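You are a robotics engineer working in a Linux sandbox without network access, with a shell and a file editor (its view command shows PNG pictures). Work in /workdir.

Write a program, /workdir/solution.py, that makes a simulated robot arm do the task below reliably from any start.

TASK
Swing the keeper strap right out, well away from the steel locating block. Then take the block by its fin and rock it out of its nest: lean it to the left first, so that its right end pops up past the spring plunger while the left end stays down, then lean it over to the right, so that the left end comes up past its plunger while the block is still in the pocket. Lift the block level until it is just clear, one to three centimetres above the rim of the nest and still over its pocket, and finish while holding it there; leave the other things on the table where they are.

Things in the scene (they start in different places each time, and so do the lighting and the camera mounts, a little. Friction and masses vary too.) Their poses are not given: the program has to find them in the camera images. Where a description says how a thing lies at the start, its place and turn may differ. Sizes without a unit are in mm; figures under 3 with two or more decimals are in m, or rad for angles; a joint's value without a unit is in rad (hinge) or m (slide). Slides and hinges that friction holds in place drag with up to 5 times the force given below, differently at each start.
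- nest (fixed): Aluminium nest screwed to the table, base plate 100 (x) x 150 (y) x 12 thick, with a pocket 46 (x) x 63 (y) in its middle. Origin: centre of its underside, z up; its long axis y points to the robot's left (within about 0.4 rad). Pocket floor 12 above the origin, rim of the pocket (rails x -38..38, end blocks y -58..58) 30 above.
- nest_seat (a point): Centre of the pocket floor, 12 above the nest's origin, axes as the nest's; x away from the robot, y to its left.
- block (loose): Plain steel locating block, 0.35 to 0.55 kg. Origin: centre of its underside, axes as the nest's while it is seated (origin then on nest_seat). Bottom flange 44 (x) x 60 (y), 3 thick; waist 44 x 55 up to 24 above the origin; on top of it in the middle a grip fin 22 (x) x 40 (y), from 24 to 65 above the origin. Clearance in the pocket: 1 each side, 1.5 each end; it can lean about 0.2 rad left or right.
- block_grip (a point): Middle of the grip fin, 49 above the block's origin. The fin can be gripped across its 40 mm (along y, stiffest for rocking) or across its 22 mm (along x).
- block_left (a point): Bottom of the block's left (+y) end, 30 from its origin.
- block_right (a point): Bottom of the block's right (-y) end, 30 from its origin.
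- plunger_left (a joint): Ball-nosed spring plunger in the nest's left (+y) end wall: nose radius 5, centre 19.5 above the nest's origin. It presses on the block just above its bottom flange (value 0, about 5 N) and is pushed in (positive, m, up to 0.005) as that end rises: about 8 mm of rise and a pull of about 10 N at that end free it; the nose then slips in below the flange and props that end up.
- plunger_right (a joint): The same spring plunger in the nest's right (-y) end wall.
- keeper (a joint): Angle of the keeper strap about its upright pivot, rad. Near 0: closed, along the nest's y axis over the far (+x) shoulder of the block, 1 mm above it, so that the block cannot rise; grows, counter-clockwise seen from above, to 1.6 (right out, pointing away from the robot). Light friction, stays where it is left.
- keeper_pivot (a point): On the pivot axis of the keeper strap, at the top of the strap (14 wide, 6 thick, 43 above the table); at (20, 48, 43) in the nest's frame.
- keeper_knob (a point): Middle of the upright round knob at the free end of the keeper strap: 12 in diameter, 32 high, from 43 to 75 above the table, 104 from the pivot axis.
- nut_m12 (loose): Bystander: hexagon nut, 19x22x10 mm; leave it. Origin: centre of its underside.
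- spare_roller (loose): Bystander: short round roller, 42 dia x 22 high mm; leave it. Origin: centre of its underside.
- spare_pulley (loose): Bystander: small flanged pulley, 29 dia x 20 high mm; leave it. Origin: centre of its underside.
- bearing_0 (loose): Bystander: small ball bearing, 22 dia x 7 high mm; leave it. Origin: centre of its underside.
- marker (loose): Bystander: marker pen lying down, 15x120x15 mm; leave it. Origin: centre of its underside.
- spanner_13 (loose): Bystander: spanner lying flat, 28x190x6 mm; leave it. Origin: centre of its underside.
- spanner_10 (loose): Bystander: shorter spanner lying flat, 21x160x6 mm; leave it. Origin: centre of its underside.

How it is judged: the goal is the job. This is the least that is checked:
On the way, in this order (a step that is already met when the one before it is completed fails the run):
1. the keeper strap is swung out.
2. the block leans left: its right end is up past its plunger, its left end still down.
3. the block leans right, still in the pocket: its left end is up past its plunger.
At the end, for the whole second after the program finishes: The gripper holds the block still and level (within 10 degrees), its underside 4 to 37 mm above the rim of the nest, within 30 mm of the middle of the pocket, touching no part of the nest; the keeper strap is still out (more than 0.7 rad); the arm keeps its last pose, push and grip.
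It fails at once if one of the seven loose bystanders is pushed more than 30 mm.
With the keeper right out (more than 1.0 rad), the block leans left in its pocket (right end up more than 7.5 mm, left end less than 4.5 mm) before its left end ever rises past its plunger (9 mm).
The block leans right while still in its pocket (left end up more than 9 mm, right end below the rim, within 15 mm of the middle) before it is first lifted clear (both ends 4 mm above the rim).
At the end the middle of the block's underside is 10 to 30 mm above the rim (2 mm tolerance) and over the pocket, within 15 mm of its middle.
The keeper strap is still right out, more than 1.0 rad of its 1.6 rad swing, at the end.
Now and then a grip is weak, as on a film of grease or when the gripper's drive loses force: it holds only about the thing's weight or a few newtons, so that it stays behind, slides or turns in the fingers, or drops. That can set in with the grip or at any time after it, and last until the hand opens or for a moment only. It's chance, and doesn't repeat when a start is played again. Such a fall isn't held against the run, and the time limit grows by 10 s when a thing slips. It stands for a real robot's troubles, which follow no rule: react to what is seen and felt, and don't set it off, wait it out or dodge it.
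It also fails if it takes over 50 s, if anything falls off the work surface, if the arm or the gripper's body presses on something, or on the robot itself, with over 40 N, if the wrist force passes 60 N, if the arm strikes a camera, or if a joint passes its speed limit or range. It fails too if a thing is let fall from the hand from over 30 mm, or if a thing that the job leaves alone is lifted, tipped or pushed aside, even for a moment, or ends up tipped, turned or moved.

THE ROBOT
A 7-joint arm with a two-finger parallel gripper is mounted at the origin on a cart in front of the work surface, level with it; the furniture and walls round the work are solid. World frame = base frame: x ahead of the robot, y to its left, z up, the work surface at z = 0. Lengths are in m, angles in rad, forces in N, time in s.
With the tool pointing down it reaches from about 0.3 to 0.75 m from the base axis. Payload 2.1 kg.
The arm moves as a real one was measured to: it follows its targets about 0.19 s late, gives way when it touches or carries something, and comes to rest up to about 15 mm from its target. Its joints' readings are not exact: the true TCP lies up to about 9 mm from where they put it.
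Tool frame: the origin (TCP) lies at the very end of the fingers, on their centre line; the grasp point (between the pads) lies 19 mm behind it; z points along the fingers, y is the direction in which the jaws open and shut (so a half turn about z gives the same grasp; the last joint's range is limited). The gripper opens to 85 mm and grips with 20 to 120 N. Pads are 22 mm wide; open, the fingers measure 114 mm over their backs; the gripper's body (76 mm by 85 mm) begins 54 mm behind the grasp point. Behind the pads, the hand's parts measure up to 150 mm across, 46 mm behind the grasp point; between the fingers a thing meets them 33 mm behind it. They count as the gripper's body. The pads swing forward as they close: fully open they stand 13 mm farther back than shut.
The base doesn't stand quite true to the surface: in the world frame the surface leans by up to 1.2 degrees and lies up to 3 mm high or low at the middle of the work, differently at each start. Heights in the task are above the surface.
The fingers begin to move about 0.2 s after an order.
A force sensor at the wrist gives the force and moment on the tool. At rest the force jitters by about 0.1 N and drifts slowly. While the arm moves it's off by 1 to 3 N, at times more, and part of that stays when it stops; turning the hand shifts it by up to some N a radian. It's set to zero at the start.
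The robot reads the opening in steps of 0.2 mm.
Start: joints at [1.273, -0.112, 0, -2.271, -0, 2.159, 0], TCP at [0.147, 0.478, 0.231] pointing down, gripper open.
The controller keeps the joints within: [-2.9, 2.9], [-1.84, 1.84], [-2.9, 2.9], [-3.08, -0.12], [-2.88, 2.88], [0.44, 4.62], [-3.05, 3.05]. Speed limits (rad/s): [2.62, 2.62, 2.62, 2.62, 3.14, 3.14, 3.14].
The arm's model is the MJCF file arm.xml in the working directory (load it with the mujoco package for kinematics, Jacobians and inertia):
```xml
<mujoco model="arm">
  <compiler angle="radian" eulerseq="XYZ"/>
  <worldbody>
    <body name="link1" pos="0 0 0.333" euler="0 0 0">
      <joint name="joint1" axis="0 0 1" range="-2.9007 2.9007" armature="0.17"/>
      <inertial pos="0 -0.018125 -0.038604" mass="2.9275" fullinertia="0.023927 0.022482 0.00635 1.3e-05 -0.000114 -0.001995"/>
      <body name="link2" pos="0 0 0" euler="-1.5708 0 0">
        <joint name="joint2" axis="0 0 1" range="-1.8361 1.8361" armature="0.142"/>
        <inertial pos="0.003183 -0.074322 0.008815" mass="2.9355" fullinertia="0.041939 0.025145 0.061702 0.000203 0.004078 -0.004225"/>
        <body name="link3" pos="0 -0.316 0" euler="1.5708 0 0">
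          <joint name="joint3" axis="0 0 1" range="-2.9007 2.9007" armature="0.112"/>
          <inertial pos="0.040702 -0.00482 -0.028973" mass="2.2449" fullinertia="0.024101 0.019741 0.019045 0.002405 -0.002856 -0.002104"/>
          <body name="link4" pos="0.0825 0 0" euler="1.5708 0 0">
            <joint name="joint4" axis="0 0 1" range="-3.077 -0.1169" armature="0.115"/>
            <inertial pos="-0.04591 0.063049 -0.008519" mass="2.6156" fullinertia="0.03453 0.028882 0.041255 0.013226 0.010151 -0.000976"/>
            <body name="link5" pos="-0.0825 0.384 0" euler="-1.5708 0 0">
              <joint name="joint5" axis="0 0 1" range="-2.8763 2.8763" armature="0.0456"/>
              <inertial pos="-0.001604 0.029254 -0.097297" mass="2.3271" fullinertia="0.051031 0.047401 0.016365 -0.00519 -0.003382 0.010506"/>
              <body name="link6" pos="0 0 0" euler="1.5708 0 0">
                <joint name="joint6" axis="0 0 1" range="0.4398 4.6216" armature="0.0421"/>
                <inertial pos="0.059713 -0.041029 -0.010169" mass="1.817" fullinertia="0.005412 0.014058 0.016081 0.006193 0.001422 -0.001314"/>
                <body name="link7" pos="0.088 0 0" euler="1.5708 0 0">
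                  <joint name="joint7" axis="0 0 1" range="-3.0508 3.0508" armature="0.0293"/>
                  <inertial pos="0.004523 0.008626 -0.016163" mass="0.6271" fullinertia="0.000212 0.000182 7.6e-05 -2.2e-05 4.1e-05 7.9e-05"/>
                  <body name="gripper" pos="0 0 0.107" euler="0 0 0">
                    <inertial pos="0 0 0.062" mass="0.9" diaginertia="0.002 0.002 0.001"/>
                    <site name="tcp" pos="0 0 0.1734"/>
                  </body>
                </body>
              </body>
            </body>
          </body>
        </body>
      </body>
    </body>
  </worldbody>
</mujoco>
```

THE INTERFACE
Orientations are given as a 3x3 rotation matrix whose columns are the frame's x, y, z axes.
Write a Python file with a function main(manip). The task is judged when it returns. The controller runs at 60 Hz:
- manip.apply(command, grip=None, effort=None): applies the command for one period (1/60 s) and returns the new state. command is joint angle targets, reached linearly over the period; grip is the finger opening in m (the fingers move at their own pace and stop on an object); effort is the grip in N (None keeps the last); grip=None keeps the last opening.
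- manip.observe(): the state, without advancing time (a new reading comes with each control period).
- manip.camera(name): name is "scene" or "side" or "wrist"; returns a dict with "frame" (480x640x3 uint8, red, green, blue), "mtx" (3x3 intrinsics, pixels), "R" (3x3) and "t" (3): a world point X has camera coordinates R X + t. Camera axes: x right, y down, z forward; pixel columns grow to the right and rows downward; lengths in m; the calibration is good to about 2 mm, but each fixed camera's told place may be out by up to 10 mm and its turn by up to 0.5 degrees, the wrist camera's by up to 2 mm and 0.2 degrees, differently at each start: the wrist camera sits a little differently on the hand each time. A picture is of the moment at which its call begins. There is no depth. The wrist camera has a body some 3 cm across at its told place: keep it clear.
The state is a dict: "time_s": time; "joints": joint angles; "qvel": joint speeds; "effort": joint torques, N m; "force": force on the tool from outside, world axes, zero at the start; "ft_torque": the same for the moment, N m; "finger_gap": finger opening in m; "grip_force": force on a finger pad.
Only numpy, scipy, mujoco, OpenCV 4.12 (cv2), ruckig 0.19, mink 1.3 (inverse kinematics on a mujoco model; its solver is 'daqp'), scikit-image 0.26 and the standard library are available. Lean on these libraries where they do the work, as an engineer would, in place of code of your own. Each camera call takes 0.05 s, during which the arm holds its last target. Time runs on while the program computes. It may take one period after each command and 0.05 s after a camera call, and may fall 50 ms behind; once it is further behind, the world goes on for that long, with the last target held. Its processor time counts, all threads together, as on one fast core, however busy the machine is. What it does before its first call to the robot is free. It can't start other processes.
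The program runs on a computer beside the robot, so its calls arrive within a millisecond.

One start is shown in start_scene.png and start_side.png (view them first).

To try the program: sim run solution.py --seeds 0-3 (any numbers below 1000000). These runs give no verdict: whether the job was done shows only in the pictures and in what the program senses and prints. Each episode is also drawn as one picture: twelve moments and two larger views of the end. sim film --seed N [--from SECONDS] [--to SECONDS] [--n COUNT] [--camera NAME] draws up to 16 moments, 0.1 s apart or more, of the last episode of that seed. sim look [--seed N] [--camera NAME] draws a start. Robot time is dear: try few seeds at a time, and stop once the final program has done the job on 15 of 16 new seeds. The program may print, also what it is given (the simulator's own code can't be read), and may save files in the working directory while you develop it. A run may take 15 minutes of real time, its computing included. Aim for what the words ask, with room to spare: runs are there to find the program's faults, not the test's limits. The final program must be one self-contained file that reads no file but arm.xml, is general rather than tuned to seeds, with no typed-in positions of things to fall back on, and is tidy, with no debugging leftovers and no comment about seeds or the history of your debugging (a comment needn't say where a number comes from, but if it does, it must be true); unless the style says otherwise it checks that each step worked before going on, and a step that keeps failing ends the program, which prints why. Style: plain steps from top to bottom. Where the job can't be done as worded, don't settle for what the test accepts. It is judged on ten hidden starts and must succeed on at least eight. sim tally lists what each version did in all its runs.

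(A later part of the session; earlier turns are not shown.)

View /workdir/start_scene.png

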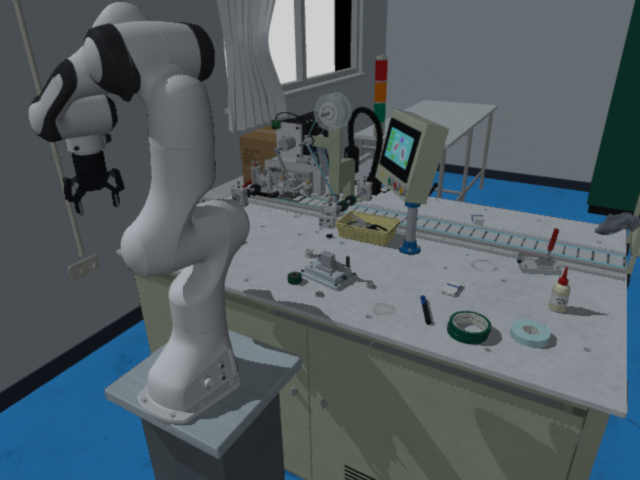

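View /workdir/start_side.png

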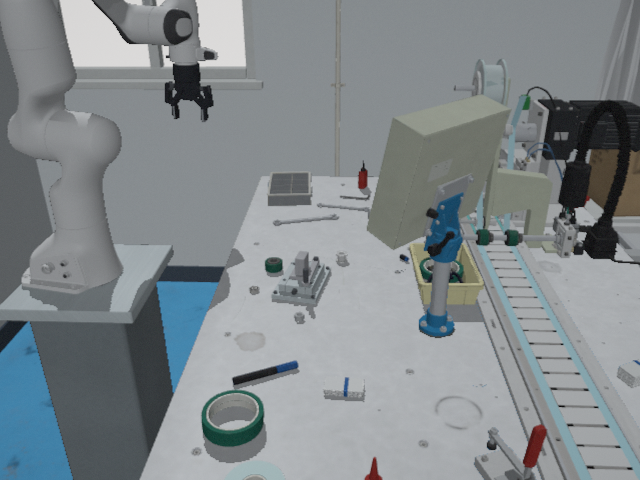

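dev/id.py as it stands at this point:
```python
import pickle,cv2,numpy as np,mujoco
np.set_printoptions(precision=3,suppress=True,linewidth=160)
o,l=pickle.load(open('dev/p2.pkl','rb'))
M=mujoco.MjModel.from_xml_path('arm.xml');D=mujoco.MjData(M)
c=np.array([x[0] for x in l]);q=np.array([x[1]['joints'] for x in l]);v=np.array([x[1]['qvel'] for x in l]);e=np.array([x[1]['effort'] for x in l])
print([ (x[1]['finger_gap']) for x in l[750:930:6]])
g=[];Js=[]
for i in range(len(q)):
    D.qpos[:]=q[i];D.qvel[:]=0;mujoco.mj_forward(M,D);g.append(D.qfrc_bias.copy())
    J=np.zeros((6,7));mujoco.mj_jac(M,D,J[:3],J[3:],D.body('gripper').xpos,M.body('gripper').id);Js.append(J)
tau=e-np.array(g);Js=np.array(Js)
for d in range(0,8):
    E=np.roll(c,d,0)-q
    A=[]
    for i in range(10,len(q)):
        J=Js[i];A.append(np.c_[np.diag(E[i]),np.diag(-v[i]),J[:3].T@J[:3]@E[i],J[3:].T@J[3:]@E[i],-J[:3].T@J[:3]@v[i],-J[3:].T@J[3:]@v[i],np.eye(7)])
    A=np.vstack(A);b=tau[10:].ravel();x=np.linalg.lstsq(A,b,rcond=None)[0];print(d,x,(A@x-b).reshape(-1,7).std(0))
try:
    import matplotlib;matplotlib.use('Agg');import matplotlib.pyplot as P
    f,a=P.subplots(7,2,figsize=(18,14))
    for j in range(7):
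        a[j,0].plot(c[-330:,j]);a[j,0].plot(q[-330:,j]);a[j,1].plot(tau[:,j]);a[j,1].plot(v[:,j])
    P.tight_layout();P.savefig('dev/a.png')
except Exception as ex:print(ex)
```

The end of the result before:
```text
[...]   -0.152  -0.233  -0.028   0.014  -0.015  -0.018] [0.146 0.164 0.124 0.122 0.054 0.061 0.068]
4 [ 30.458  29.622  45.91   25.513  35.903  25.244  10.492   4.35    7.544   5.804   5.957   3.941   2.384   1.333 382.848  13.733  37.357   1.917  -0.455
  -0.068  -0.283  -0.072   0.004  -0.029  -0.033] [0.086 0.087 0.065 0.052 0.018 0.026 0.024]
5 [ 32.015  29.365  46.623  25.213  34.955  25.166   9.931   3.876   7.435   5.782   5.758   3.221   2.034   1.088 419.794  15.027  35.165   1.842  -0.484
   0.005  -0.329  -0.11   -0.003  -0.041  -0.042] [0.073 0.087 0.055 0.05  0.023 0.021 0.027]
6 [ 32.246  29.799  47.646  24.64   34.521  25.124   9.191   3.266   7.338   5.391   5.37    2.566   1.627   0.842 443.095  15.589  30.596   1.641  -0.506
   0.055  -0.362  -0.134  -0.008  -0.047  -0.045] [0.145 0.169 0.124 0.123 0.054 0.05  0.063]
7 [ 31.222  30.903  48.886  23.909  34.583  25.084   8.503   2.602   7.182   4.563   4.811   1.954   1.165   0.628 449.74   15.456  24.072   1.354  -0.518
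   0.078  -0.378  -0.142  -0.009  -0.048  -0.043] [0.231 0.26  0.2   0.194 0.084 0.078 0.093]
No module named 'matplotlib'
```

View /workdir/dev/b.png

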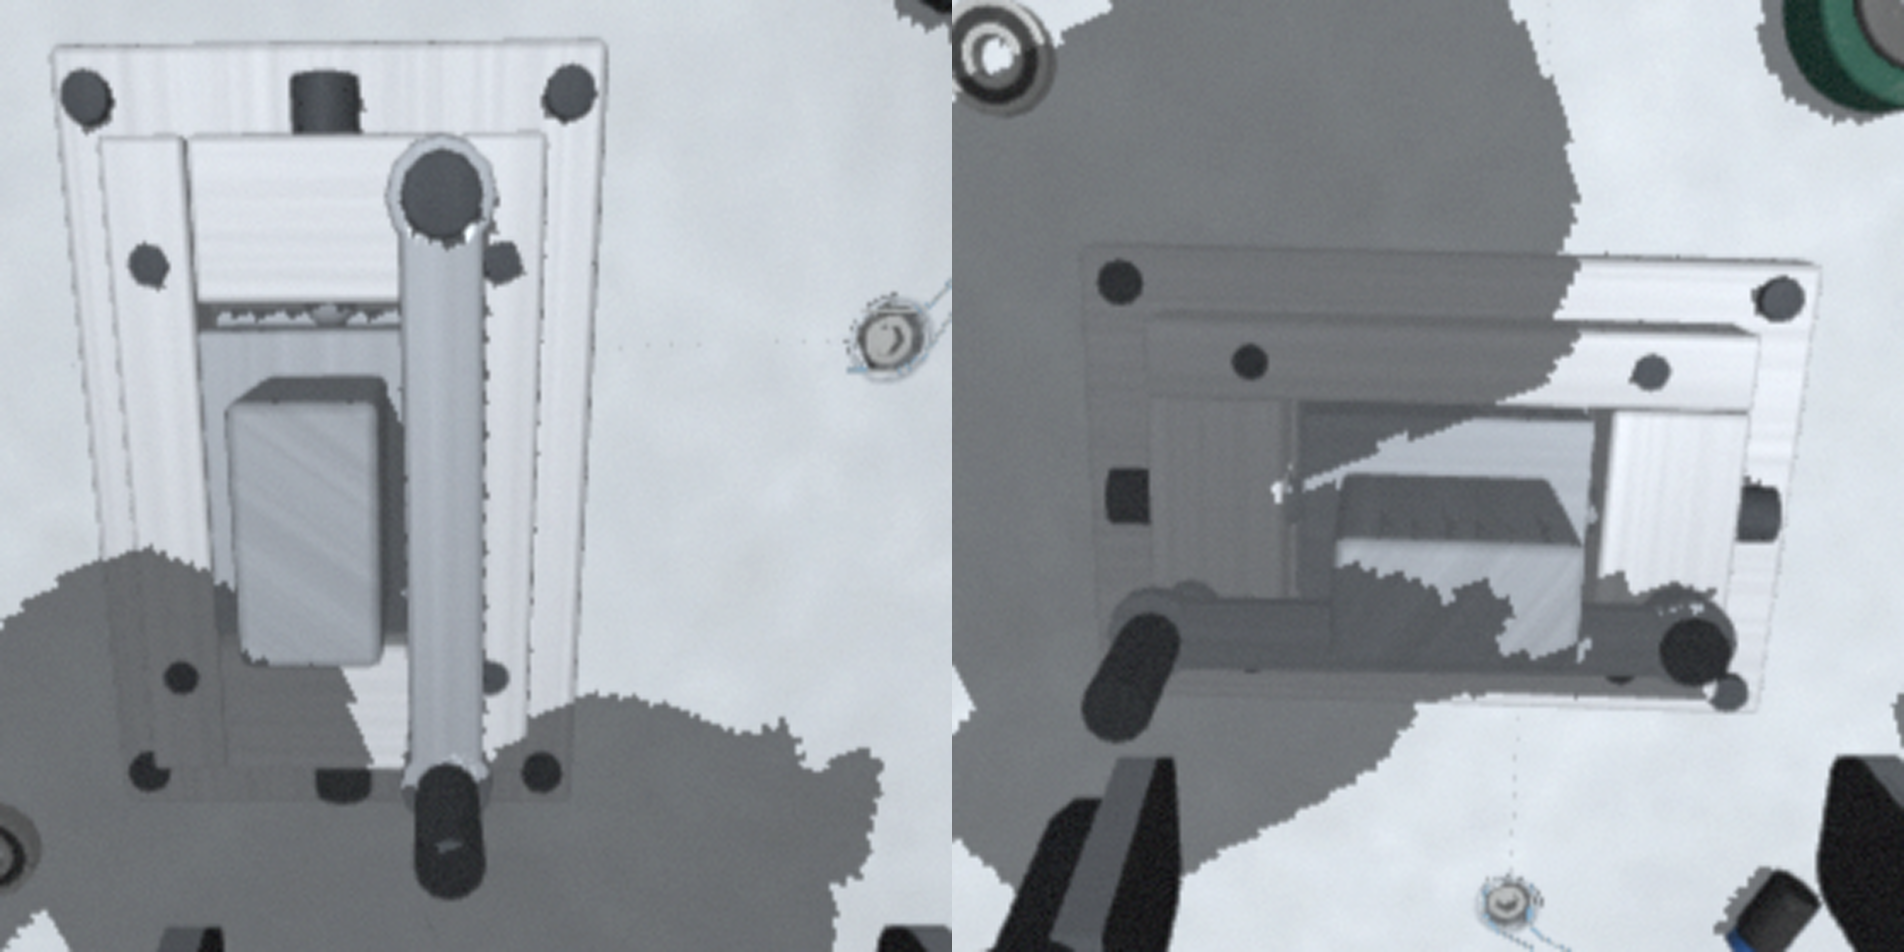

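```bash
cd /workdir && cat > dev/id2.py <<'E'
exec(open('dev/id.py').read().split('for d in')[0])
t=np.array([x[1]['time_s'] for x in l])
from scipy.signal import savgol_filter as sg
a=sg(v,7,2,deriv=1,delta=1/60,axis=0);r=[]
for i in range(len(q)):
    D.qpos[:]=q[i];D.qvel[:]=v[i];mujoco.mj_forward(M,D);Ma=np.zeros(7);mujoco.mj_mulM(M,D,Ma,a[i]);r.append(e[i]-D.qfrc_bias-Ma)
r=np.array(r)
for j in range(7):
    print(j,[ '%s'%np.round([r[k,j].mean(),r[k,j].std()],2) if k.sum()>2 else '-' for lo,hi in [(-9,-.3),(-.3,-.08),(-.08,-.02),(.02,.08),(.08,.3),(.3,9)] for k in [(v[:,j]>lo)&(v[:,j]<hi)]])
for i in range(len(q)-300,len(q)-140,5):print((c[i]-q[-300])*1000,(q[i]-q[-300])*1000)
print(q[700:705]*1000,v[850:900].std(0),q[850:900].std(0))
E
python dev/id2.py
cat > dev/geo.py <<'E'
import pickle,cv2,numpy as np
from scipy.optimize import least_squares
from scipy.spatial.transform import Rotation as Rot
np.set_printoptions(precision=2,suppress=True,linewidth=160)
o,l=pickle.load(open('dev/p2.pkl','rb'))
A=lambda u,v:(200+(u+.5)/3.4-.5,40+(v+.5)/3.4-.5);B=lambda u,v:(200+(u-952+.5)/3.4-.5,90+(v+.5)/3.4-.5)
C=lambda u,v:(200+(u+.5)/3-.5,100+(v+.5)/3-.5);E=lambda u,v:C(u-900,v)
# params: sx,sy,sz, rx,ry,rz, pz, kz, py
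obs={3:[(A,'s-+',86,97),(A,'s++',569,91),(A,'s+-',541,773),(A,'s--',149,772),(A,'r-+',148,265),(A,'r--',181,677),(A,'r++',502,262),(A,'p',441,192),(A,'k',450,866),((A),(-50,75,12),52,45),(A,(50,75,12),607,39),(A,(50,-75,12),572,801),(A,(-38,58,30),101,138),(A,(38,58,30),546,133),(A,(-11,20,77),226,404),(A,(11,20,77),380,402),(A,(11,-20,77),382,665),(A,(-11,-20,77),240,665),(A,(-23,31.5,30),197,302),(A,'u+',325,72)],
5:[(B,'s--',1120,282),(B,'s-+',1781,299),(B,'s++',1727,692),(B,'r--',1249,362),(B,'r-+',1651,372),(B,'p',1694,652),(B,'k',1115,710),(B,(-50,-75,12),1081,243),(B,(-50,75,12),1821,263),(B,(50,75,12),1758,712),(B,(-38,58,30),1759,336),(B,(-11,-20,77),1336,541),(B,(-11,20,77),1582,546),(B,(-23,31.5,30),1613,410),(B,'u-',1106,495),(B,'u+',1781,514)],
4:[(E,'r--',1162,20),(E,'r-+',1528,17),(E,'s++',1602,342),(E,'s+-',1069,343),(E,'p',1575,272),(E,'k',1053,309),(E,(50,75,12),1632,365),(E,(50,-75,12),1038,367),(E,(-11,-20,77),1247,121),(E,(-11,20,77),1478,119),(E,(-23,31.5,30),1495,58),(E,'u-',1037,167),(E,'u+',1648,164)]}
def pt(n,x):
    if not isinstance(n,str):return np.array(n,float)
    s=[1 if c=='+' else -1 for c in n[1:]]
    if n[0]=='s':return np.array([s[0]*x[0],s[1]*x[1],x[2]])
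    if n[0]=='r':return np.array([s[0]*x[3],s[1]*x[4],x[5]])
    if n[0]=='p':return np.array([20,48,x[6]])
    if n[0]=='u':return np.array([0,s[0]*x[8],19.5])
    return np.array([20+104*np.sin(x[7]),48-104*np.cos(x[7]),75])
def f(x):
    r=[]
    for k,(i,ob) in enumerate(obs.items()):
        c=o[i];P=x[9+6*k:15+6*k];R=Rot.from_rotvec(P[3:]/1000).as_matrix()
        for F,n,u,v in ob:
            X=c['mtx']@(c['R']@((R@pt(n,x)+P[:3])/1000)+c['t']);r+=list(X[:2]/X[2]-F(u,v))
    return np.array(r)
s=least_squares(f,np.r_[42,67,13,30,38,31,46,0,70,[630,52,0,0,0,-380]*3]);print(s.x[:9],s.x[9:].reshape(-1,6),s.fun.std(),s.fun,sep='\n')
E
python dev/geo.py
```

```text
[0.06001000000000001, 0.06001000000000001, 0.06001000000000001, 0.056440000000000004, 0.04182, 0.03995, 0.03995, 0.03995, 0.03995, 0.03995, 0.03995, 0.029240000000000002, 0.02006, 0.02006, 0.02006, 0.02006, 0.02006, 0.02006, 0.01649, 0.0017000000000000001, 0.0, 0.0, 0.0, 0.0, 0.0, 0.0, 0.0, 0.0, 0.0, 0.0]
0 ['[-0.43  0.26]', '[-0.94  0.36]', '[-1.06  0.16]', '[0.31 0.1 ]', '-', '-']
1 ['-', '[-1.87  0.06]', '[-1.88  0.11]', '[0.5  0.11]', '[0.53 0.14]', '[0.27 0.05]']
2 ['-', '-', '[-0.59  0.07]', '[0.53 0.08]', '-', '-']
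3 ['[-0.72  0.03]', '[-0.63  0.1 ]', '[-0.64  0.07]', '[1.21 0.09]', '[1.27 0.1 ]', '[1.42 0.02]']
4 ['-', '[-0.99  0.02]', '[-1.03  0.02]', '[1.38 0.02]', '[1.33 0.02]', '[1.31 0.01]']
5 ['-', '[-0.64  0.06]', '[-0.6   0.05]', '[0.67 0.1 ]', '[0.73 0.09]', '[0.83 0.01]']
6 ['[-0.36  0.03]', '[-0.4   0.01]', '[-0.4   0.01]', '[0.4  0.01]', '[0.39 0.  ]', '[0.34 0.03]']
[  3.201 -13.719  -0.319  -7.592  25.698 -16.647   9.14 ] [0. 0. 0. 0. 0. 0. 0.]
[  3.201 -13.719  -0.319  -7.592  25.698 -16.647   9.14 ] [ 0.002  0.    -0.002 -0.002 -0.002 -0.089 -0.001]
[  3.201 -13.719  -0.319  -7.592  25.698 -16.647   9.14 ] [ 0.001  0.003 -0.001 -0.001  0.    -0.129 -0.001]
[  3.201 -13.719  -0.319  -7.592  25.698 -16.647   9.14 ] [ 0.     0.    -0.002 -0.004 -0.002 -0.14  -0.001]
[  4.034 -14.552   0.514  -6.759  26.531 -15.814   9.973] [ 0.002 -0.    -0.001 -0.003 -0.002 -0.148  0.   ]
[  8.201 -18.719   4.681  -2.592  30.698 -11.647  14.14 ] [ 0.009 -0.002 -0.001 -0.003  0.085 -0.148 -0.001]
[ 12.367 -22.886   8.848   1.574  34.864  -7.48   18.307] [ 0.545 -0.459  0.385 -0.003  2.128 -0.146  0.01 ]
[ 16.534 -27.052  13.014   5.741  39.031  -3.314  22.473] [ 2.393 -3.019  2.576  0.158  5.708 -0.147  1.127]
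[ 20.701 -31.219  17.181   9.908  43.198   0.853  26.64 ] [ 6.061 -7.593  6.277  1.877  9.6   -0.148  4.479]
[ 24.867 -35.386  21.348  14.074  47.364   5.02   30.807] [ 11.098 -13.289  10.614   5.357  13.53   -0.148   9.269]
[ 29.034 -39.552  25.514  18.241  51.531   9.186  34.973] [ 16.564 -19.381  15.057   9.709  17.484  -0.146  14.473]
[ 33.201 -43.719  29.681  22.408  55.698  13.353  39.14 ] [ 21.731 -25.282  19.386  14.303  21.487  -0.046  19.41 ]
[ 37.367 -47.886  33.848  26.574  59.864  17.52   43.307] [ 26.341 -30.666  23.574  18.672  25.562   1.575  23.847]
[ 41.534 -52.052  38.014  30.741  64.031  21.686  47.473] [ 30.489 -35.446  27.67   22.747  29.693   4.761  27.89 ]
[ 45.701 -56.219  42.181  34.908  68.198  25.853  51.64 ] [ 34.413 -39.725  31.746  26.711  33.855   8.709  31.756]
[ 49.867 -60.386  46.348  39.074  72.364  30.02   55.807] [ 38.321 -43.724  35.841  30.707  38.016  12.95   35.628]
[ 52.367 -62.886  48.848  41.574  74.864  32.52   58.307] [ 42.326 -47.636  39.975  34.782  42.163  17.236  39.599]
[ 48.201 -58.719  44.681  37.408  70.698  28.353  54.14 ] [ 46.397 -51.552  44.016  38.856  46.102  21.171  43.633]
[ 44.034 -54.552  40.514  33.241  66.531  24.186  49.973] [ 49.704 -54.832  45.609  40.685  46.778  21.418  46.727]
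[ 39.867 -50.386  36.348  29.074  62.364  20.02   45.807] [ 49.907 -54.993  44.475  40.438  46.775  21.416  46.937]
[ 35.701 -46.219  32.181  24.908  58.198  15.853  41.64 ] [ 49.11  -54.334  40.334  38.171  46.778  21.416  46.938]
[ 31.534 -42.052  28.014  20.741  54.031  11.686  37.473] [ 46.153 -52.524  35.593  33.706  46.779  21.415  46.938]
[ 27.367 -37.886  23.848  16.574  49.864   7.52   33.307] [ 41.748 -49.128  30.938  28.199  46.779  21.35   46.937]
[ 23.201 -33.719  19.681  12.408  45.698   3.353  29.14 ] [ 36.988 -44.562  26.465  22.791  46.78   20.21   46.936]
[ 19.034 -29.552  15.514   8.241  41.531  -0.814  24.973] [ 32.509 -39.539  22.135  17.953  46.779  17.808  45.829]
[ 14.867 -25.386  11.348   4.074  37.364  -4.98   20.807] [ 28.41  -34.621  17.833  13.595  46.777  14.575  42.548]
[ 10.701 -21.219   7.181  -0.092  33.198  -9.147  16.64 ] [ 24.51  -30.052  13.501   9.496  46.78   10.788  38.147]
[  6.534 -17.052   3.014  -4.259  29.031 -13.314  12.473] [ 20.636 -25.822   9.142   5.464  46.777   6.683  33.158]
[  4.034 -14.552   0.514  -6.759  26.531 -15.814   9.973] [ 16.703 -21.805   4.756   1.396  46.777   2.45   27.835]
[  8.201 -18.719   4.681  -2.592  30.698 -11.647  14.14 ] [ 12.7   -17.909   0.519  -2.664  45.843  -1.51   22.693]
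[ 12.367 -22.886   8.848   1.574  34.864  -7.48   18.307] [  9.286 -14.827  -1.044  -4.547  45.758  -1.775  19.406]
[ 16.534 -27.052  13.014   5.741  39.031  -3.314  22.473] [  9.069 -14.74    0.049  -4.257  45.756  -1.776  19.234]
[[   79.153   445.511     0.316 -1854.724   -25.774  2285.643   453.214]
 [   79.149   445.513     0.317 -1854.797   -25.774  2285.708   453.213]
 [   79.152   445.512     0.316 -1854.869   -25.775  2285.761   453.213]
 [   79.152   445.513     0.317 -1854.927   -25.773  2285.811   453.214]
 [   79.15    445.512     0.32  -1854.98    -25.773  2285.854   453.212]] [0.001 0.001 0.001 0.001 0.001 0.001 0.001] [0. 0. 0. 0. 0. 0. 0.]
[43.15 66.31 15.38 30.68 38.19 31.63 47.22  0.02 70.06]
[[ 620.33   45.53    4.68    0.46  -10.84 -378.49]
 [ 622.75   49.3     5.22    4.01   -9.05 -378.07]
 [ 622.49   48.09    5.18   -4.94  -22.38 -381.1 ]]
0.49113371445001647
[ 0.27  0.05  0.32  0.32  0.22 -0.24  0.44 -0.24  0.27 -0.12  0.34 -0.1  -0.15  0.01  0.08  0.99  0.04 -0.21 -0.84  0.22  0.53  0.09 -0.77  0.03 -0.86  0.54
  0.43  0.73 -0.44 -1.1  -0.22 -0.73  0.22  0.3   0.19  0.28  0.09  0.77 -0.06 -1.47 -0.03  0.2   0.2   0.15  0.1  -0.31  0.21 -0.06  0.11  0.18 -0.15  0.33
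  0.61  0.34 -0.39  0.74  1.08  0.28 -0.07  0.21  0.03 -0.18 -1.28 -0.73  1.13  0.08 -0.72 -0.13  0.16 -0.65 -1.11 -0.39  0.55 -0.36  0.6  -0.42  0.47  0.41
 -0.12  0.46  0.01 -0.21  0.28 -0.4  -0.35  0.5   0.36  0.17 -0.47  0.34  0.15  0.5  -0.58 -0.75 -0.11  0.01 -0.8  -0.15]
```

```bash
cd /workdir && cat > dev/part_arm.py <<'E'
from collections import deque

import cv2
import mink
import mujoco
import numpy as np
from scipy.ndimage import map_coordinates
from scipy.optimize import least_squares
from scipy.spatial.transform import Rotation

MM = 1e-3
DT = 1 / 60


class StepFailed(Exception):
    """A step did not work; the message says why."""


# ---------------------------------------------------------------- poses (4x4)

def shift(x=0.0, y=0.0, z=0.0):
    T = np.eye(4)
    T[:3, 3] = x, y, z
    return T


def turn(x=0.0, y=0.0, z=0.0):
    T = np.eye(4)
    T[:3, :3] = Rotation.from_rotvec([x, y, z]).as_matrix()
    return T


def from_vector(v):
    return shift(*v[:3]) @ turn(*v[3:])


def to_vector(T):
    return np.r_[T[:3, 3], Rotation.from_matrix(T[:3, :3]).as_rotvec()]


def relative(frame, T):
    return np.linalg.solve(frame, T)


def transform(T, points):
    return points @ T[:3, :3].T + T[:3, 3]


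DOWN = turn(x=np.pi)  # fingers down, jaws along y, camera on the -x side


# ---------------------------------------------------------------- arm

class Arm:
    """Follows tool paths, making up for the lag, softness and friction of the arm's own servo."""

    JOINT_STIFFNESS = np.diag([40.0, 30, 50, 25, 35, 25, 10])
    JOINT_DAMPING = np.diag([4.0, 6, 5, 5, 3, 2, 1])
    FLANGE_STIFFNESS = np.diag([400.0] * 3 + [15] * 3)
    FLANGE_DAMPING = np.diag([37.0] * 3 + [2] * 3)
    FRICTION = np.array([0.68, 1.2, 0.56, 0.93, 1.18, 0.66, 0.4])
    DEAD_TICKS = 5
    GAIN = 0.6
    INTEGRAL_GAIN = 4.0
    FORCE_LIMIT = 35.0

    def __init__(self, manip):
        self.model = mujoco.MjModel.from_xml_path("arm.xml")
        self.data = mujoco.MjData(self.model)
        self.plan = mink.Configuration(self.model)
        self.tool_task = mink.FrameTask("tcp", "site", position_cost=1.0, orientation_cost=0.3)
        self.elbow_task = mink.PostureTask(self.model, cost=[0, 0, 0.02, 0, 0, 0, 0], gain=0.1)
        self.elbow_task.set_target(np.zeros(7))
        self.limits = [mink.ConfigurationLimit(self.model, min_distance_from_limits=0.1)]
        self.manip = manip
        self.state = manip.observe()
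        self.integral = np.zeros(7)
        self.force_zero = np.zeros(3)
        self.rest_here()

    @property
    def pose(self):
        """Tool pose according to the joint readings."""
        self.data.qpos[:] = self.state["joints"]
        mujoco.mj_kinematics(self.model, self.data)
        T = shift(*self.data.site("tcp").xpos)
        T[:3, :3] = self.data.site("tcp").xmat.reshape(3, 3)
        return T

    @property
    def force(self):
        return self.state["force"] - self.force_zero

    def zero_force(self):
        self.force_zero = np.array(self.state["force"])

    def rest_here(self):
        """Take the present pose as the target."""
        q = np.array(self.state["joints"])
        self.plan.update(q)
        self.history = deque([q] * (self.DEAD_TICKS + 1), maxlen=self.DEAD_TICKS + 1)
        self.target = self.pose

    def tick(self, target, lift=0.0):
        """One control period towards a tool pose, with an extra upward force `lift`."""
        self.target = target
        self.tool_task.set_target(mink.SE3.from_matrix(target))
        for _ in range(2):
            step = mink.solve_ik(self.plan, [self.tool_task, self.elbow_task], DT, "daqp",
                                 damping=1e-6, limits=self.limits)
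            self.plan.integrate_inplace(step, DT)
        q = self.plan.q
        speed = (q - self.history[-1]) / DT
        acceleration = (speed - (self.history[-1] - self.history[-2]) / DT) / DT
        self.history.append(q)
        error = self.history[0] - self.state["joints"]

        model, data = self.model, self.plan.data
        flange, tool, inertial = np.zeros((6, 7)), np.zeros((3, 7)), np.zeros(7)
        mujoco.mj_forward(model, data)
        mujoco.mj_jacBody(model, data, flange[:3], flange[3:], model.body("gripper").id)
        mujoco.mj_jacSite(model, data, tool, None, model.site("tcp").id)
        mujoco.mj_mulM(model, data, inertial, np.clip(acceleration, -5, 5))
        stiffness = self.JOINT_STIFFNESS + flange.T @ self.FLANGE_STIFFNESS @ flange
        damping = self.JOINT_DAMPING + flange.T @ self.FLANGE_DAMPING @ flange

        self.integral += self.INTEGRAL_GAIN * DT * stiffness @ error
        self.integral = np.clip(self.integral, -1.5 * self.FRICTION, 1.5 * self.FRICTION)
        friction = 0.8 * self.FRICTION * np.clip(speed / 0.01 + error / 0.004, -1, 1)
        torque = inertial + damping @ speed + friction + self.integral + tool[2] * lift
        self.state = self.manip.apply(q + self.GAIN * error + np.linalg.solve(stiffness, torque))

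    def follow(self, path, duration, settle=0.3, lift=lambda: 0.0, force_limit=FORCE_LIMIT):
        """Run smoothly along path(0..1), then settle; stop if the wrist force grows too large."""
        moving = round(duration / DT)
        for k in range(moving + round(settle / DT)):
            u = min(1.0, (k + 1) / moving)
            self.tick(path(u ** 3 * (10 - 15 * u + 6 * u * u)), lift())
            if np.linalg.norm(self.force) > force_limit:
                self.rest_here()
                self.integral[:] = 0
                self.tick(self.target)
                raise StepFailed(f"the hand met more than {force_limit:.0f} N")

    def move(self, goal, duration, **options):
        """Straight line to a tool pose."""
        start = self.target
        change = to_vector(relative(start, goal))
        self.follow(lambda s: start @ from_vector(s * change), duration, **options)
E
cat > dev/local.py <<'E'
import sys;sys.path.insert(0,'dev')
from part_arm import *
import time
np.set_printoptions(precision=2,suppress=True,linewidth=160)
class Fake:
    def __init__(s,fs=1):
        s.M=M=mujoco.MjModel.from_xml_path('arm.xml');M.opt.timestep=1/600;M.dof_frictionloss[:]=Arm.FRICTION*fs;M.opt.noslip_iterations=5
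        s.D=mujoco.MjData(M);s.D.qpos[:]=[1.273,-.112,0,-2.271,0,2.159,0];s.c=s.D.qpos.copy();s.buf=deque([s.c]*44);s.log=[]
    def observe(s):return dict(joints=s.D.qpos.copy(),force=np.zeros(3))
    def apply(s,c,**k):
        M,D=s.M,s.D
        for i in range(10):
            s.buf.append(s.c+(c-s.c)*(i+1)/10);t=s.buf.popleft();mujoco.mj_step1(M,D)
            J=np.zeros((6,7));mujoco.mj_jacBody(M,D,J[:3],J[3:],8)
            D.qfrc_applied[:]=D.qfrc_bias+(Arm.JOINT_STIFFNESS+J.T@Arm.FLANGE_STIFFNESS@J)@(t-D.qpos)-(Arm.JOINT_DAMPING+J.T@Arm.FLANGE_DAMPING@J)@D.qvel+[.37,.68,0,-.29,-.17,0,0]
            mujoco.mj_step2(M,D)
        s.c=c;return s.observe()
for G,I in [(.6,4),(.6,2),(.3,2),(1,3),(.6,1)]:
  for fs in (.7,1,1.4):
    Arm.GAIN=G;Arm.INTEGRAL_GAIN=I
    a=Arm(Fake(fs));E=[];tg=deque([a.target]*6,maxlen=6);ot=a.tick
    def tk(T,l=0):
        ot(T,l);tg.append(T);v=to_vector(relative(tg[1],a.pose));E.append([np.linalg.norm(v[:3])*1e3,np.linalg.norm(v[3:])*1e3])
    a.tick=tk;out=[]
    for g,T in [(shift(.51,.03,.31)@DOWN,2),(shift(.6,0,.11)@turn(z=-1.57)@DOWN,2),(shift(.6,0,.05)@turn(z=-1.57)@DOWN,1),(shift(.6,0,.05)@DOWN,2),(shift(.6,.005,.055)@turn(x=-.17)@DOWN,1.5)]:
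        E.clear();a.move(g,T);out+=[np.max(E,0)[0],*E[-1]]
    E.clear();a.move(g,2);print(G,I,fs,np.array(out),np.max(E,0))
E
python dev/local.py
```

```text
0.6 4 0.7 [3.04 0.76 1.55 1.22 0.17 1.01 1.13 0.31 0.6  0.48 0.24 1.17 1.8  0.14 0.34] [0.16 0.66]
0.6 4 1 [4.29 0.81 1.03 1.3  0.22 1.18 1.36 0.88 1.54 0.88 0.22 1.41 2.43 0.19 0.66] [0.19 0.66]
0.6 4 1.4 [6.24 0.9  0.81 3.73 0.73 1.36 2.55 0.35 1.36 0.34 0.27 1.26 3.79 1.25 1.77] [1.25 1.77]
0.6 2 0.7 [3.13 0.45 1.95 0.79 0.23 2.12 0.84 0.11 1.35 0.18 0.16 1.7  1.43 0.66 1.  ] [0.66 1.07]
0.6 2 1 [4.46 0.65 1.04 1.35 0.15 2.35 1.25 0.7  2.67 0.7  0.21 2.35 2.14 0.48 1.37] [0.48 1.67]
0.6 2 1.4 [6.54 0.69 2.35 3.52 0.55 2.51 2.54 1.06 3.04 1.04 0.89 2.21 3.17 1.05 3.89] [1.05 3.8 ]
0.3 2 0.7 [3.42 0.76 2.57 0.86 0.24 1.17 1.   0.47 1.43 0.47 0.22 1.1  2.05 0.25 1.02] [0.34 1.06]
0.3 2 1 [4.9  0.6  0.85 1.88 0.15 3.01 1.54 0.7  2.89 0.7  0.58 3.   2.45 0.52 0.96] [0.52 1.57]
0.3 2 1.4 [7.27 0.58 2.37 4.4  0.6  3.22 2.84 1.7  3.82 1.69 0.64 2.99 3.4  0.83 3.15] [0.79 3.06]
1 3 0.7 [2.84 0.74 1.86 1.41 0.38 1.25 1.13 0.65 1.1  0.65 0.21 1.57 1.63 0.19 0.36] [0.18 0.65]
1 3 1 [3.97 0.75 1.8  1.52 0.4  1.3  1.57 0.63 1.98 0.6  0.25 1.64 2.43 0.66 1.18] [0.66 1.43]
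1 3 1.4 [5.74 0.75 3.13 3.26 0.33 1.63 2.34 1.03 1.91 1.   0.22 1.56 3.27 0.79 2.58] [0.87 2.54]
0.6 1 0.7 [3.19 0.4  2.04 0.67 0.42 2.28 0.75 0.22 1.99 0.28 0.28 1.49 1.02 0.51 1.81] [0.57 1.81]
0.6 1 1 [4.55 0.34 1.06 1.43 0.39 2.37 1.15 0.7  2.61 0.7  0.41 1.51 1.76 0.7  2.59] [0.7  2.57]
0.6 1 1.4 [6.74 1.01 3.57 4.11 1.28 3.04 2.1  1.43 2.62 1.41 1.07 2.2  3.31 2.01 7.44] [2.   7.36]
```

```bash
cd /workdir && sed -i 's/GAIN = 0.6/GAIN = 0.8/;s/INTEGRAL_GAIN = 4.0/INTEGRAL_GAIN = 3.0/' dev/part_arm.py && cat > dev/part_vis.py <<'E'


# ---------------------------------------------------------------- vision

# Dark round heads in the nest's frame: x, y, z, radius.
HEADS = MM * np.array([[43 * i, 66 * j, 15, 4.4] for i in (-1, 1) for j in (-1, 1)]
                      + [[30.5 * i, 38 * j, 31.3, 3.4] for i in (-1, 1) for j in (-1, 1)]
                      + [[20, 48, 47, 6.4]])
PLUNGER_BODIES = MM * np.array([[0, -64, 22], [0, 64, 22]])
PIVOT = shift(20 * MM, 48 * MM)
KNOB_REACH = 104 * MM


class View:
    """A wrist picture, as log brightness so that contrast is alike in light and shadow."""

    def __init__(self, shot):
        grey = cv2.cvtColor(shot["frame"], cv2.COLOR_RGB2GRAY).astype(np.float32)
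        self.image = cv2.GaussianBlur(np.log(grey + 5), (0, 0), 0.6)
        self.matrix = shot["mtx"] @ np.c_[shot["R"], shot["t"]]
        self.focal = shot["mtx"][0, 0]
        self.eye = -shot["R"].T @ shot["t"]

    def project(self, frame, points):
        p = transform(self.matrix @ frame, points)
        return p[..., :2] / p[..., 2:]

    def sample(self, pixels):
        return map_coordinates(self.image, [pixels[..., 1], pixels[..., 0]], order=1, mode="nearest")


def circle(count):
    angles = np.linspace(0, 2 * np.pi, count, endpoint=False)
    return np.c_[np.cos(angles), np.sin(angles), np.zeros(count)]


def search_nest(view):
    """Rough nest pose: where its pattern of dark spots best matches the picture."""
    smooth = cv2.GaussianBlur(view.image, (0, 0), 2.0)
    xx, yy, xy = (cv2.Sobel(smooth, cv2.CV_32F, *order, scale=0.25) for order in ((2, 0), (0, 2), (1, 1)))
    spots = np.clip((xx + yy) / 2 - np.hypot((xx - yy) / 2, xy), 0, 0.025)
    spots = cv2.GaussianBlur(cv2.dilate(spots, np.ones((3, 3), np.uint8)), (0, 0), 0.8)

    cell, rows, columns, margin = 2 * MM, 300, 400, 45
    corner = view.eye[:2] + [-0.2, -0.4]
    marks = np.r_[HEADS[:, :3], PLUNGER_BODIES]
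    layers = {}
    for z in set(marks[:, 2]):
        to_world = np.array([[0, cell, corner[0]], [cell, 0, corner[1]], [0, 0, z], [0, 0, 1]])
        layers[z] = cv2.warpPerspective(spots, view.matrix @ to_world, (columns, rows),
                                        flags=cv2.INTER_LINEAR | cv2.WARP_INVERSE_MAP)
    best_score, best = -1.0, None
    for yaw in np.arange(-0.6, 0.601, 0.025):
        offsets = np.rint(transform(turn(z=yaw), marks)[:, :2] / cell).astype(int)
        score = sum(layers[z][margin + i:rows - margin + i, margin + j:columns - margin + j]
                    for (i, j), z in zip(offsets, marks[:, 2]))
        if score.max() > best_score:
            place = corner + cell * (margin + np.array(np.unravel_index(score.argmax(), score.shape)))
            best_score, best = score.max(), shift(*place) @ turn(z=yaw)
    return best


def find_head(view, nest, head, reach):
    """Pixel centre of a dark head within `reach` pixels of its expected place, or None."""
    centre = view.project(nest, head[:3])
    spokes = view.project(nest, head[:3] + head[3] * circle(20)) - centre
    outward = spokes / np.linalg.norm(spokes, axis=1, keepdims=True)
    for span, step in ((reach, 1.0), (1.0, 0.2)):
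        steps = np.arange(-span, span + step / 2, step)
        trials = centre + np.stack(np.meshgrid(steps, steps), -1).reshape(-1, 2)
        rim = trials[:, None] + spokes
        contrast = view.sample(rim + outward) - view.sample(rim - outward)
        score = np.tanh(contrast / 0.4).mean(axis=1)
        centre = trials[score.argmax()]
    return centre if np.mean(contrast[score.argmax()] > 0.12) >= 0.75 else None


def fit_nest(view, guess):
    """Nest pose from its screw heads; the guess steadies what they leave loose."""
    nest = guess
    spread = np.array([0.01, 0.01, 0.01, 0.01, 0.01, 0.05])
    for reach in (6 * MM, 2 * MM):
        pixels = round(reach * view.focal / np.linalg.norm(view.eye - nest[:3, 3])) + 1
        centres = [find_head(view, nest, head, pixels) for head in HEADS]
        seen = np.array([c is not None for c in centres])
        if seen.sum() < 4:
            raise StepFailed("too few of the nest's screw heads are in sight")
        found = np.array([c for c in centres if c is not None])

        def misfit(v):
            return view.project(guess @ from_vector(v), HEADS[seen, :3]) - found

        fit = least_squares(lambda v: np.r_[misfit(v).ravel(), 0.4 * v / spread], np.zeros(6),
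                            loss="cauchy", f_scale=0.7, x_scale=spread)
        nest = guess @ from_vector(fit.x)
    if np.sum(np.linalg.norm(misfit(fit.x), axis=1) < 1.2) < 4:
        raise StepFailed("the dark spots in the picture do not fit the nest")
    return nest


def keeper_angle(view, nest):
    """Angle at which the outlines of the dark knob and of the strap best match the picture."""
    angles = np.arange(-0.1, 1.7, 0.005)
    along = np.linspace(-90, -25, 20)
    ring = circle(16)
    knob_scores, strap_scores = [], []
    for angle in angles:
        keeper = nest @ PIVOT @ turn(z=angle)
        foot, top = (view.project(keeper, [0, -KNOB_REACH, z] + 6 * MM * ring) for z in (43 * MM, 75 * MM))
        outward = top - top.mean(axis=0)
        outward /= np.linalg.norm(outward, axis=1, keepdims=True)
        facing = outward @ (top - foot).mean(axis=0)
        flanks = np.argsort(abs(facing))[:2]
        rim = np.concatenate([np.where(facing[:, None] > 0, top, foot)]
                             + [(foot + f * (top - foot))[flanks] for f in (0.2, 0.4, 0.6, 0.8)])
        normals = 1.5 * np.concatenate([outward] + 4 * [outward[flanks]])
        knob_scores.append(np.tanh((view.sample(rim + normals) - view.sample(rim - normals)) / 0.4).mean())
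        across = [view.sample(view.project(keeper, MM * np.c_[np.full(20, x), along, np.full(20, 43)]))
                  for x in (-9, -5, 9, 5)]
        strap_scores.append(np.tanh(np.r_[across[0] - across[1], across[2] - across[3]] / 0.15).mean())
    best = np.argmax(np.array(knob_scores) + 0.5 * np.array(strap_scores))
    if knob_scores[best] < 0.35:
        raise StepFailed("the keeper's knob is not in sight")
    return angles[best]
E
cat > dev/tv.py <<'E'
import pickle,time
exec(open('dev/part_arm.py').read()+open('dev/part_vis.py').read())
np.set_printoptions(precision=2,suppress=True,linewidth=160)
o,l=pickle.load(open('dev/p2.pkl','rb'))
t=time.time();v=View(o[0]);n=search_nest(v);print(to_vector(n)*1e3,time.time()-t)
for i in (0,1,3,4,5,8):
    v=View(o[i]);t=time.time();n=fit_nest(v,n);t1=time.time();print(i,to_vector(n)*1e3,keeper_angle(v,n),t1-t,time.time()-t1)
    print([None if (c:=find_head(v,n,h,3)) is None else c-v.project(n,h[:3]) for h in HEADS])
E
python dev/tv.py
```

```text
[ 627.71   46.01    0.      0.      0.   -375.  ] 0.05163240432739258
0 [ 623.67   45.88    7.8     3.44   -8.35 -380.5 ] 0.0200000000000001 0.04475879669189453 0.10806012153625488
[array([0.2, 0. ]), array([0., 0.]), array([-0.2,  0. ]), array([0.8, 1. ]), array([0., 0.]), array([0., 0.]), None, None, array([ 0. , -0.4])]
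1 [ 621.26   46.04    7.11    0.86  -11.3  -377.6 ] 0.015000000000000097 0.04423189163208008 0.12613725662231445
[array([-1.,  0.]), array([0.2, 0. ]), array([0.2, 0. ]), array([-0.4,  0. ]), array([-0.4, -0.2]), array([0.2, 0. ]), array([0.4, 0. ]), array([0.8, 0. ]), array([-0.2,  0.2])]
3 [ 620.18   45.54    6.05    0.17   -6.37 -378.85] 0.015000000000000097 0.04234719276428223 0.12878179550170898
[array([-0.4,  0.2]), array([0.2, 0. ]), array([ 0. , -0.2]), array([0., 0.]), array([-0.2, -0.2]), array([0., 0.]), array([0.8, 0. ]), array([ 0. , -0.2]), array([-0.2,  0.2])]
4 [ 622.29   47.8     5.69   -2.6   -14.78 -379.55] 0.015000000000000097 0.0367894172668457 0.11279630661010742
[array([ 0. , -0.2]), array([0., 0.]), array([0. , 0.2]), array([ 0.2, -0.2]), array([ 0. , -0.2]), array([0.2, 0. ]), None, array([0.2, 1.4]), array([-0.2, -0.2])]
5 [ 622.64   49.1     6.77    0.58  -24.02 -377.67] 0.0200000000000001 0.047533273696899414 0.12815022468566895
[array([ 0. , -0.2]), array([-0.2,  0. ]), None, array([1. , 0.4]), array([0. , 0.2]), array([0.2, 0.2]), None, None, array([-0.2, -0.4])]
8 [ 622.72   49.17    6.54    2.    -24.72 -376.22] 0.0200000000000001 0.03696918487548828 0.1198415756225586
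[array([-0.2, -0.4]), array([-0.2,  0. ]), None, array([0.8, 0.2]), array([0. , 0.2]), array([0.2, 0.2]), None, None, array([-0.4, -0.2])]
```

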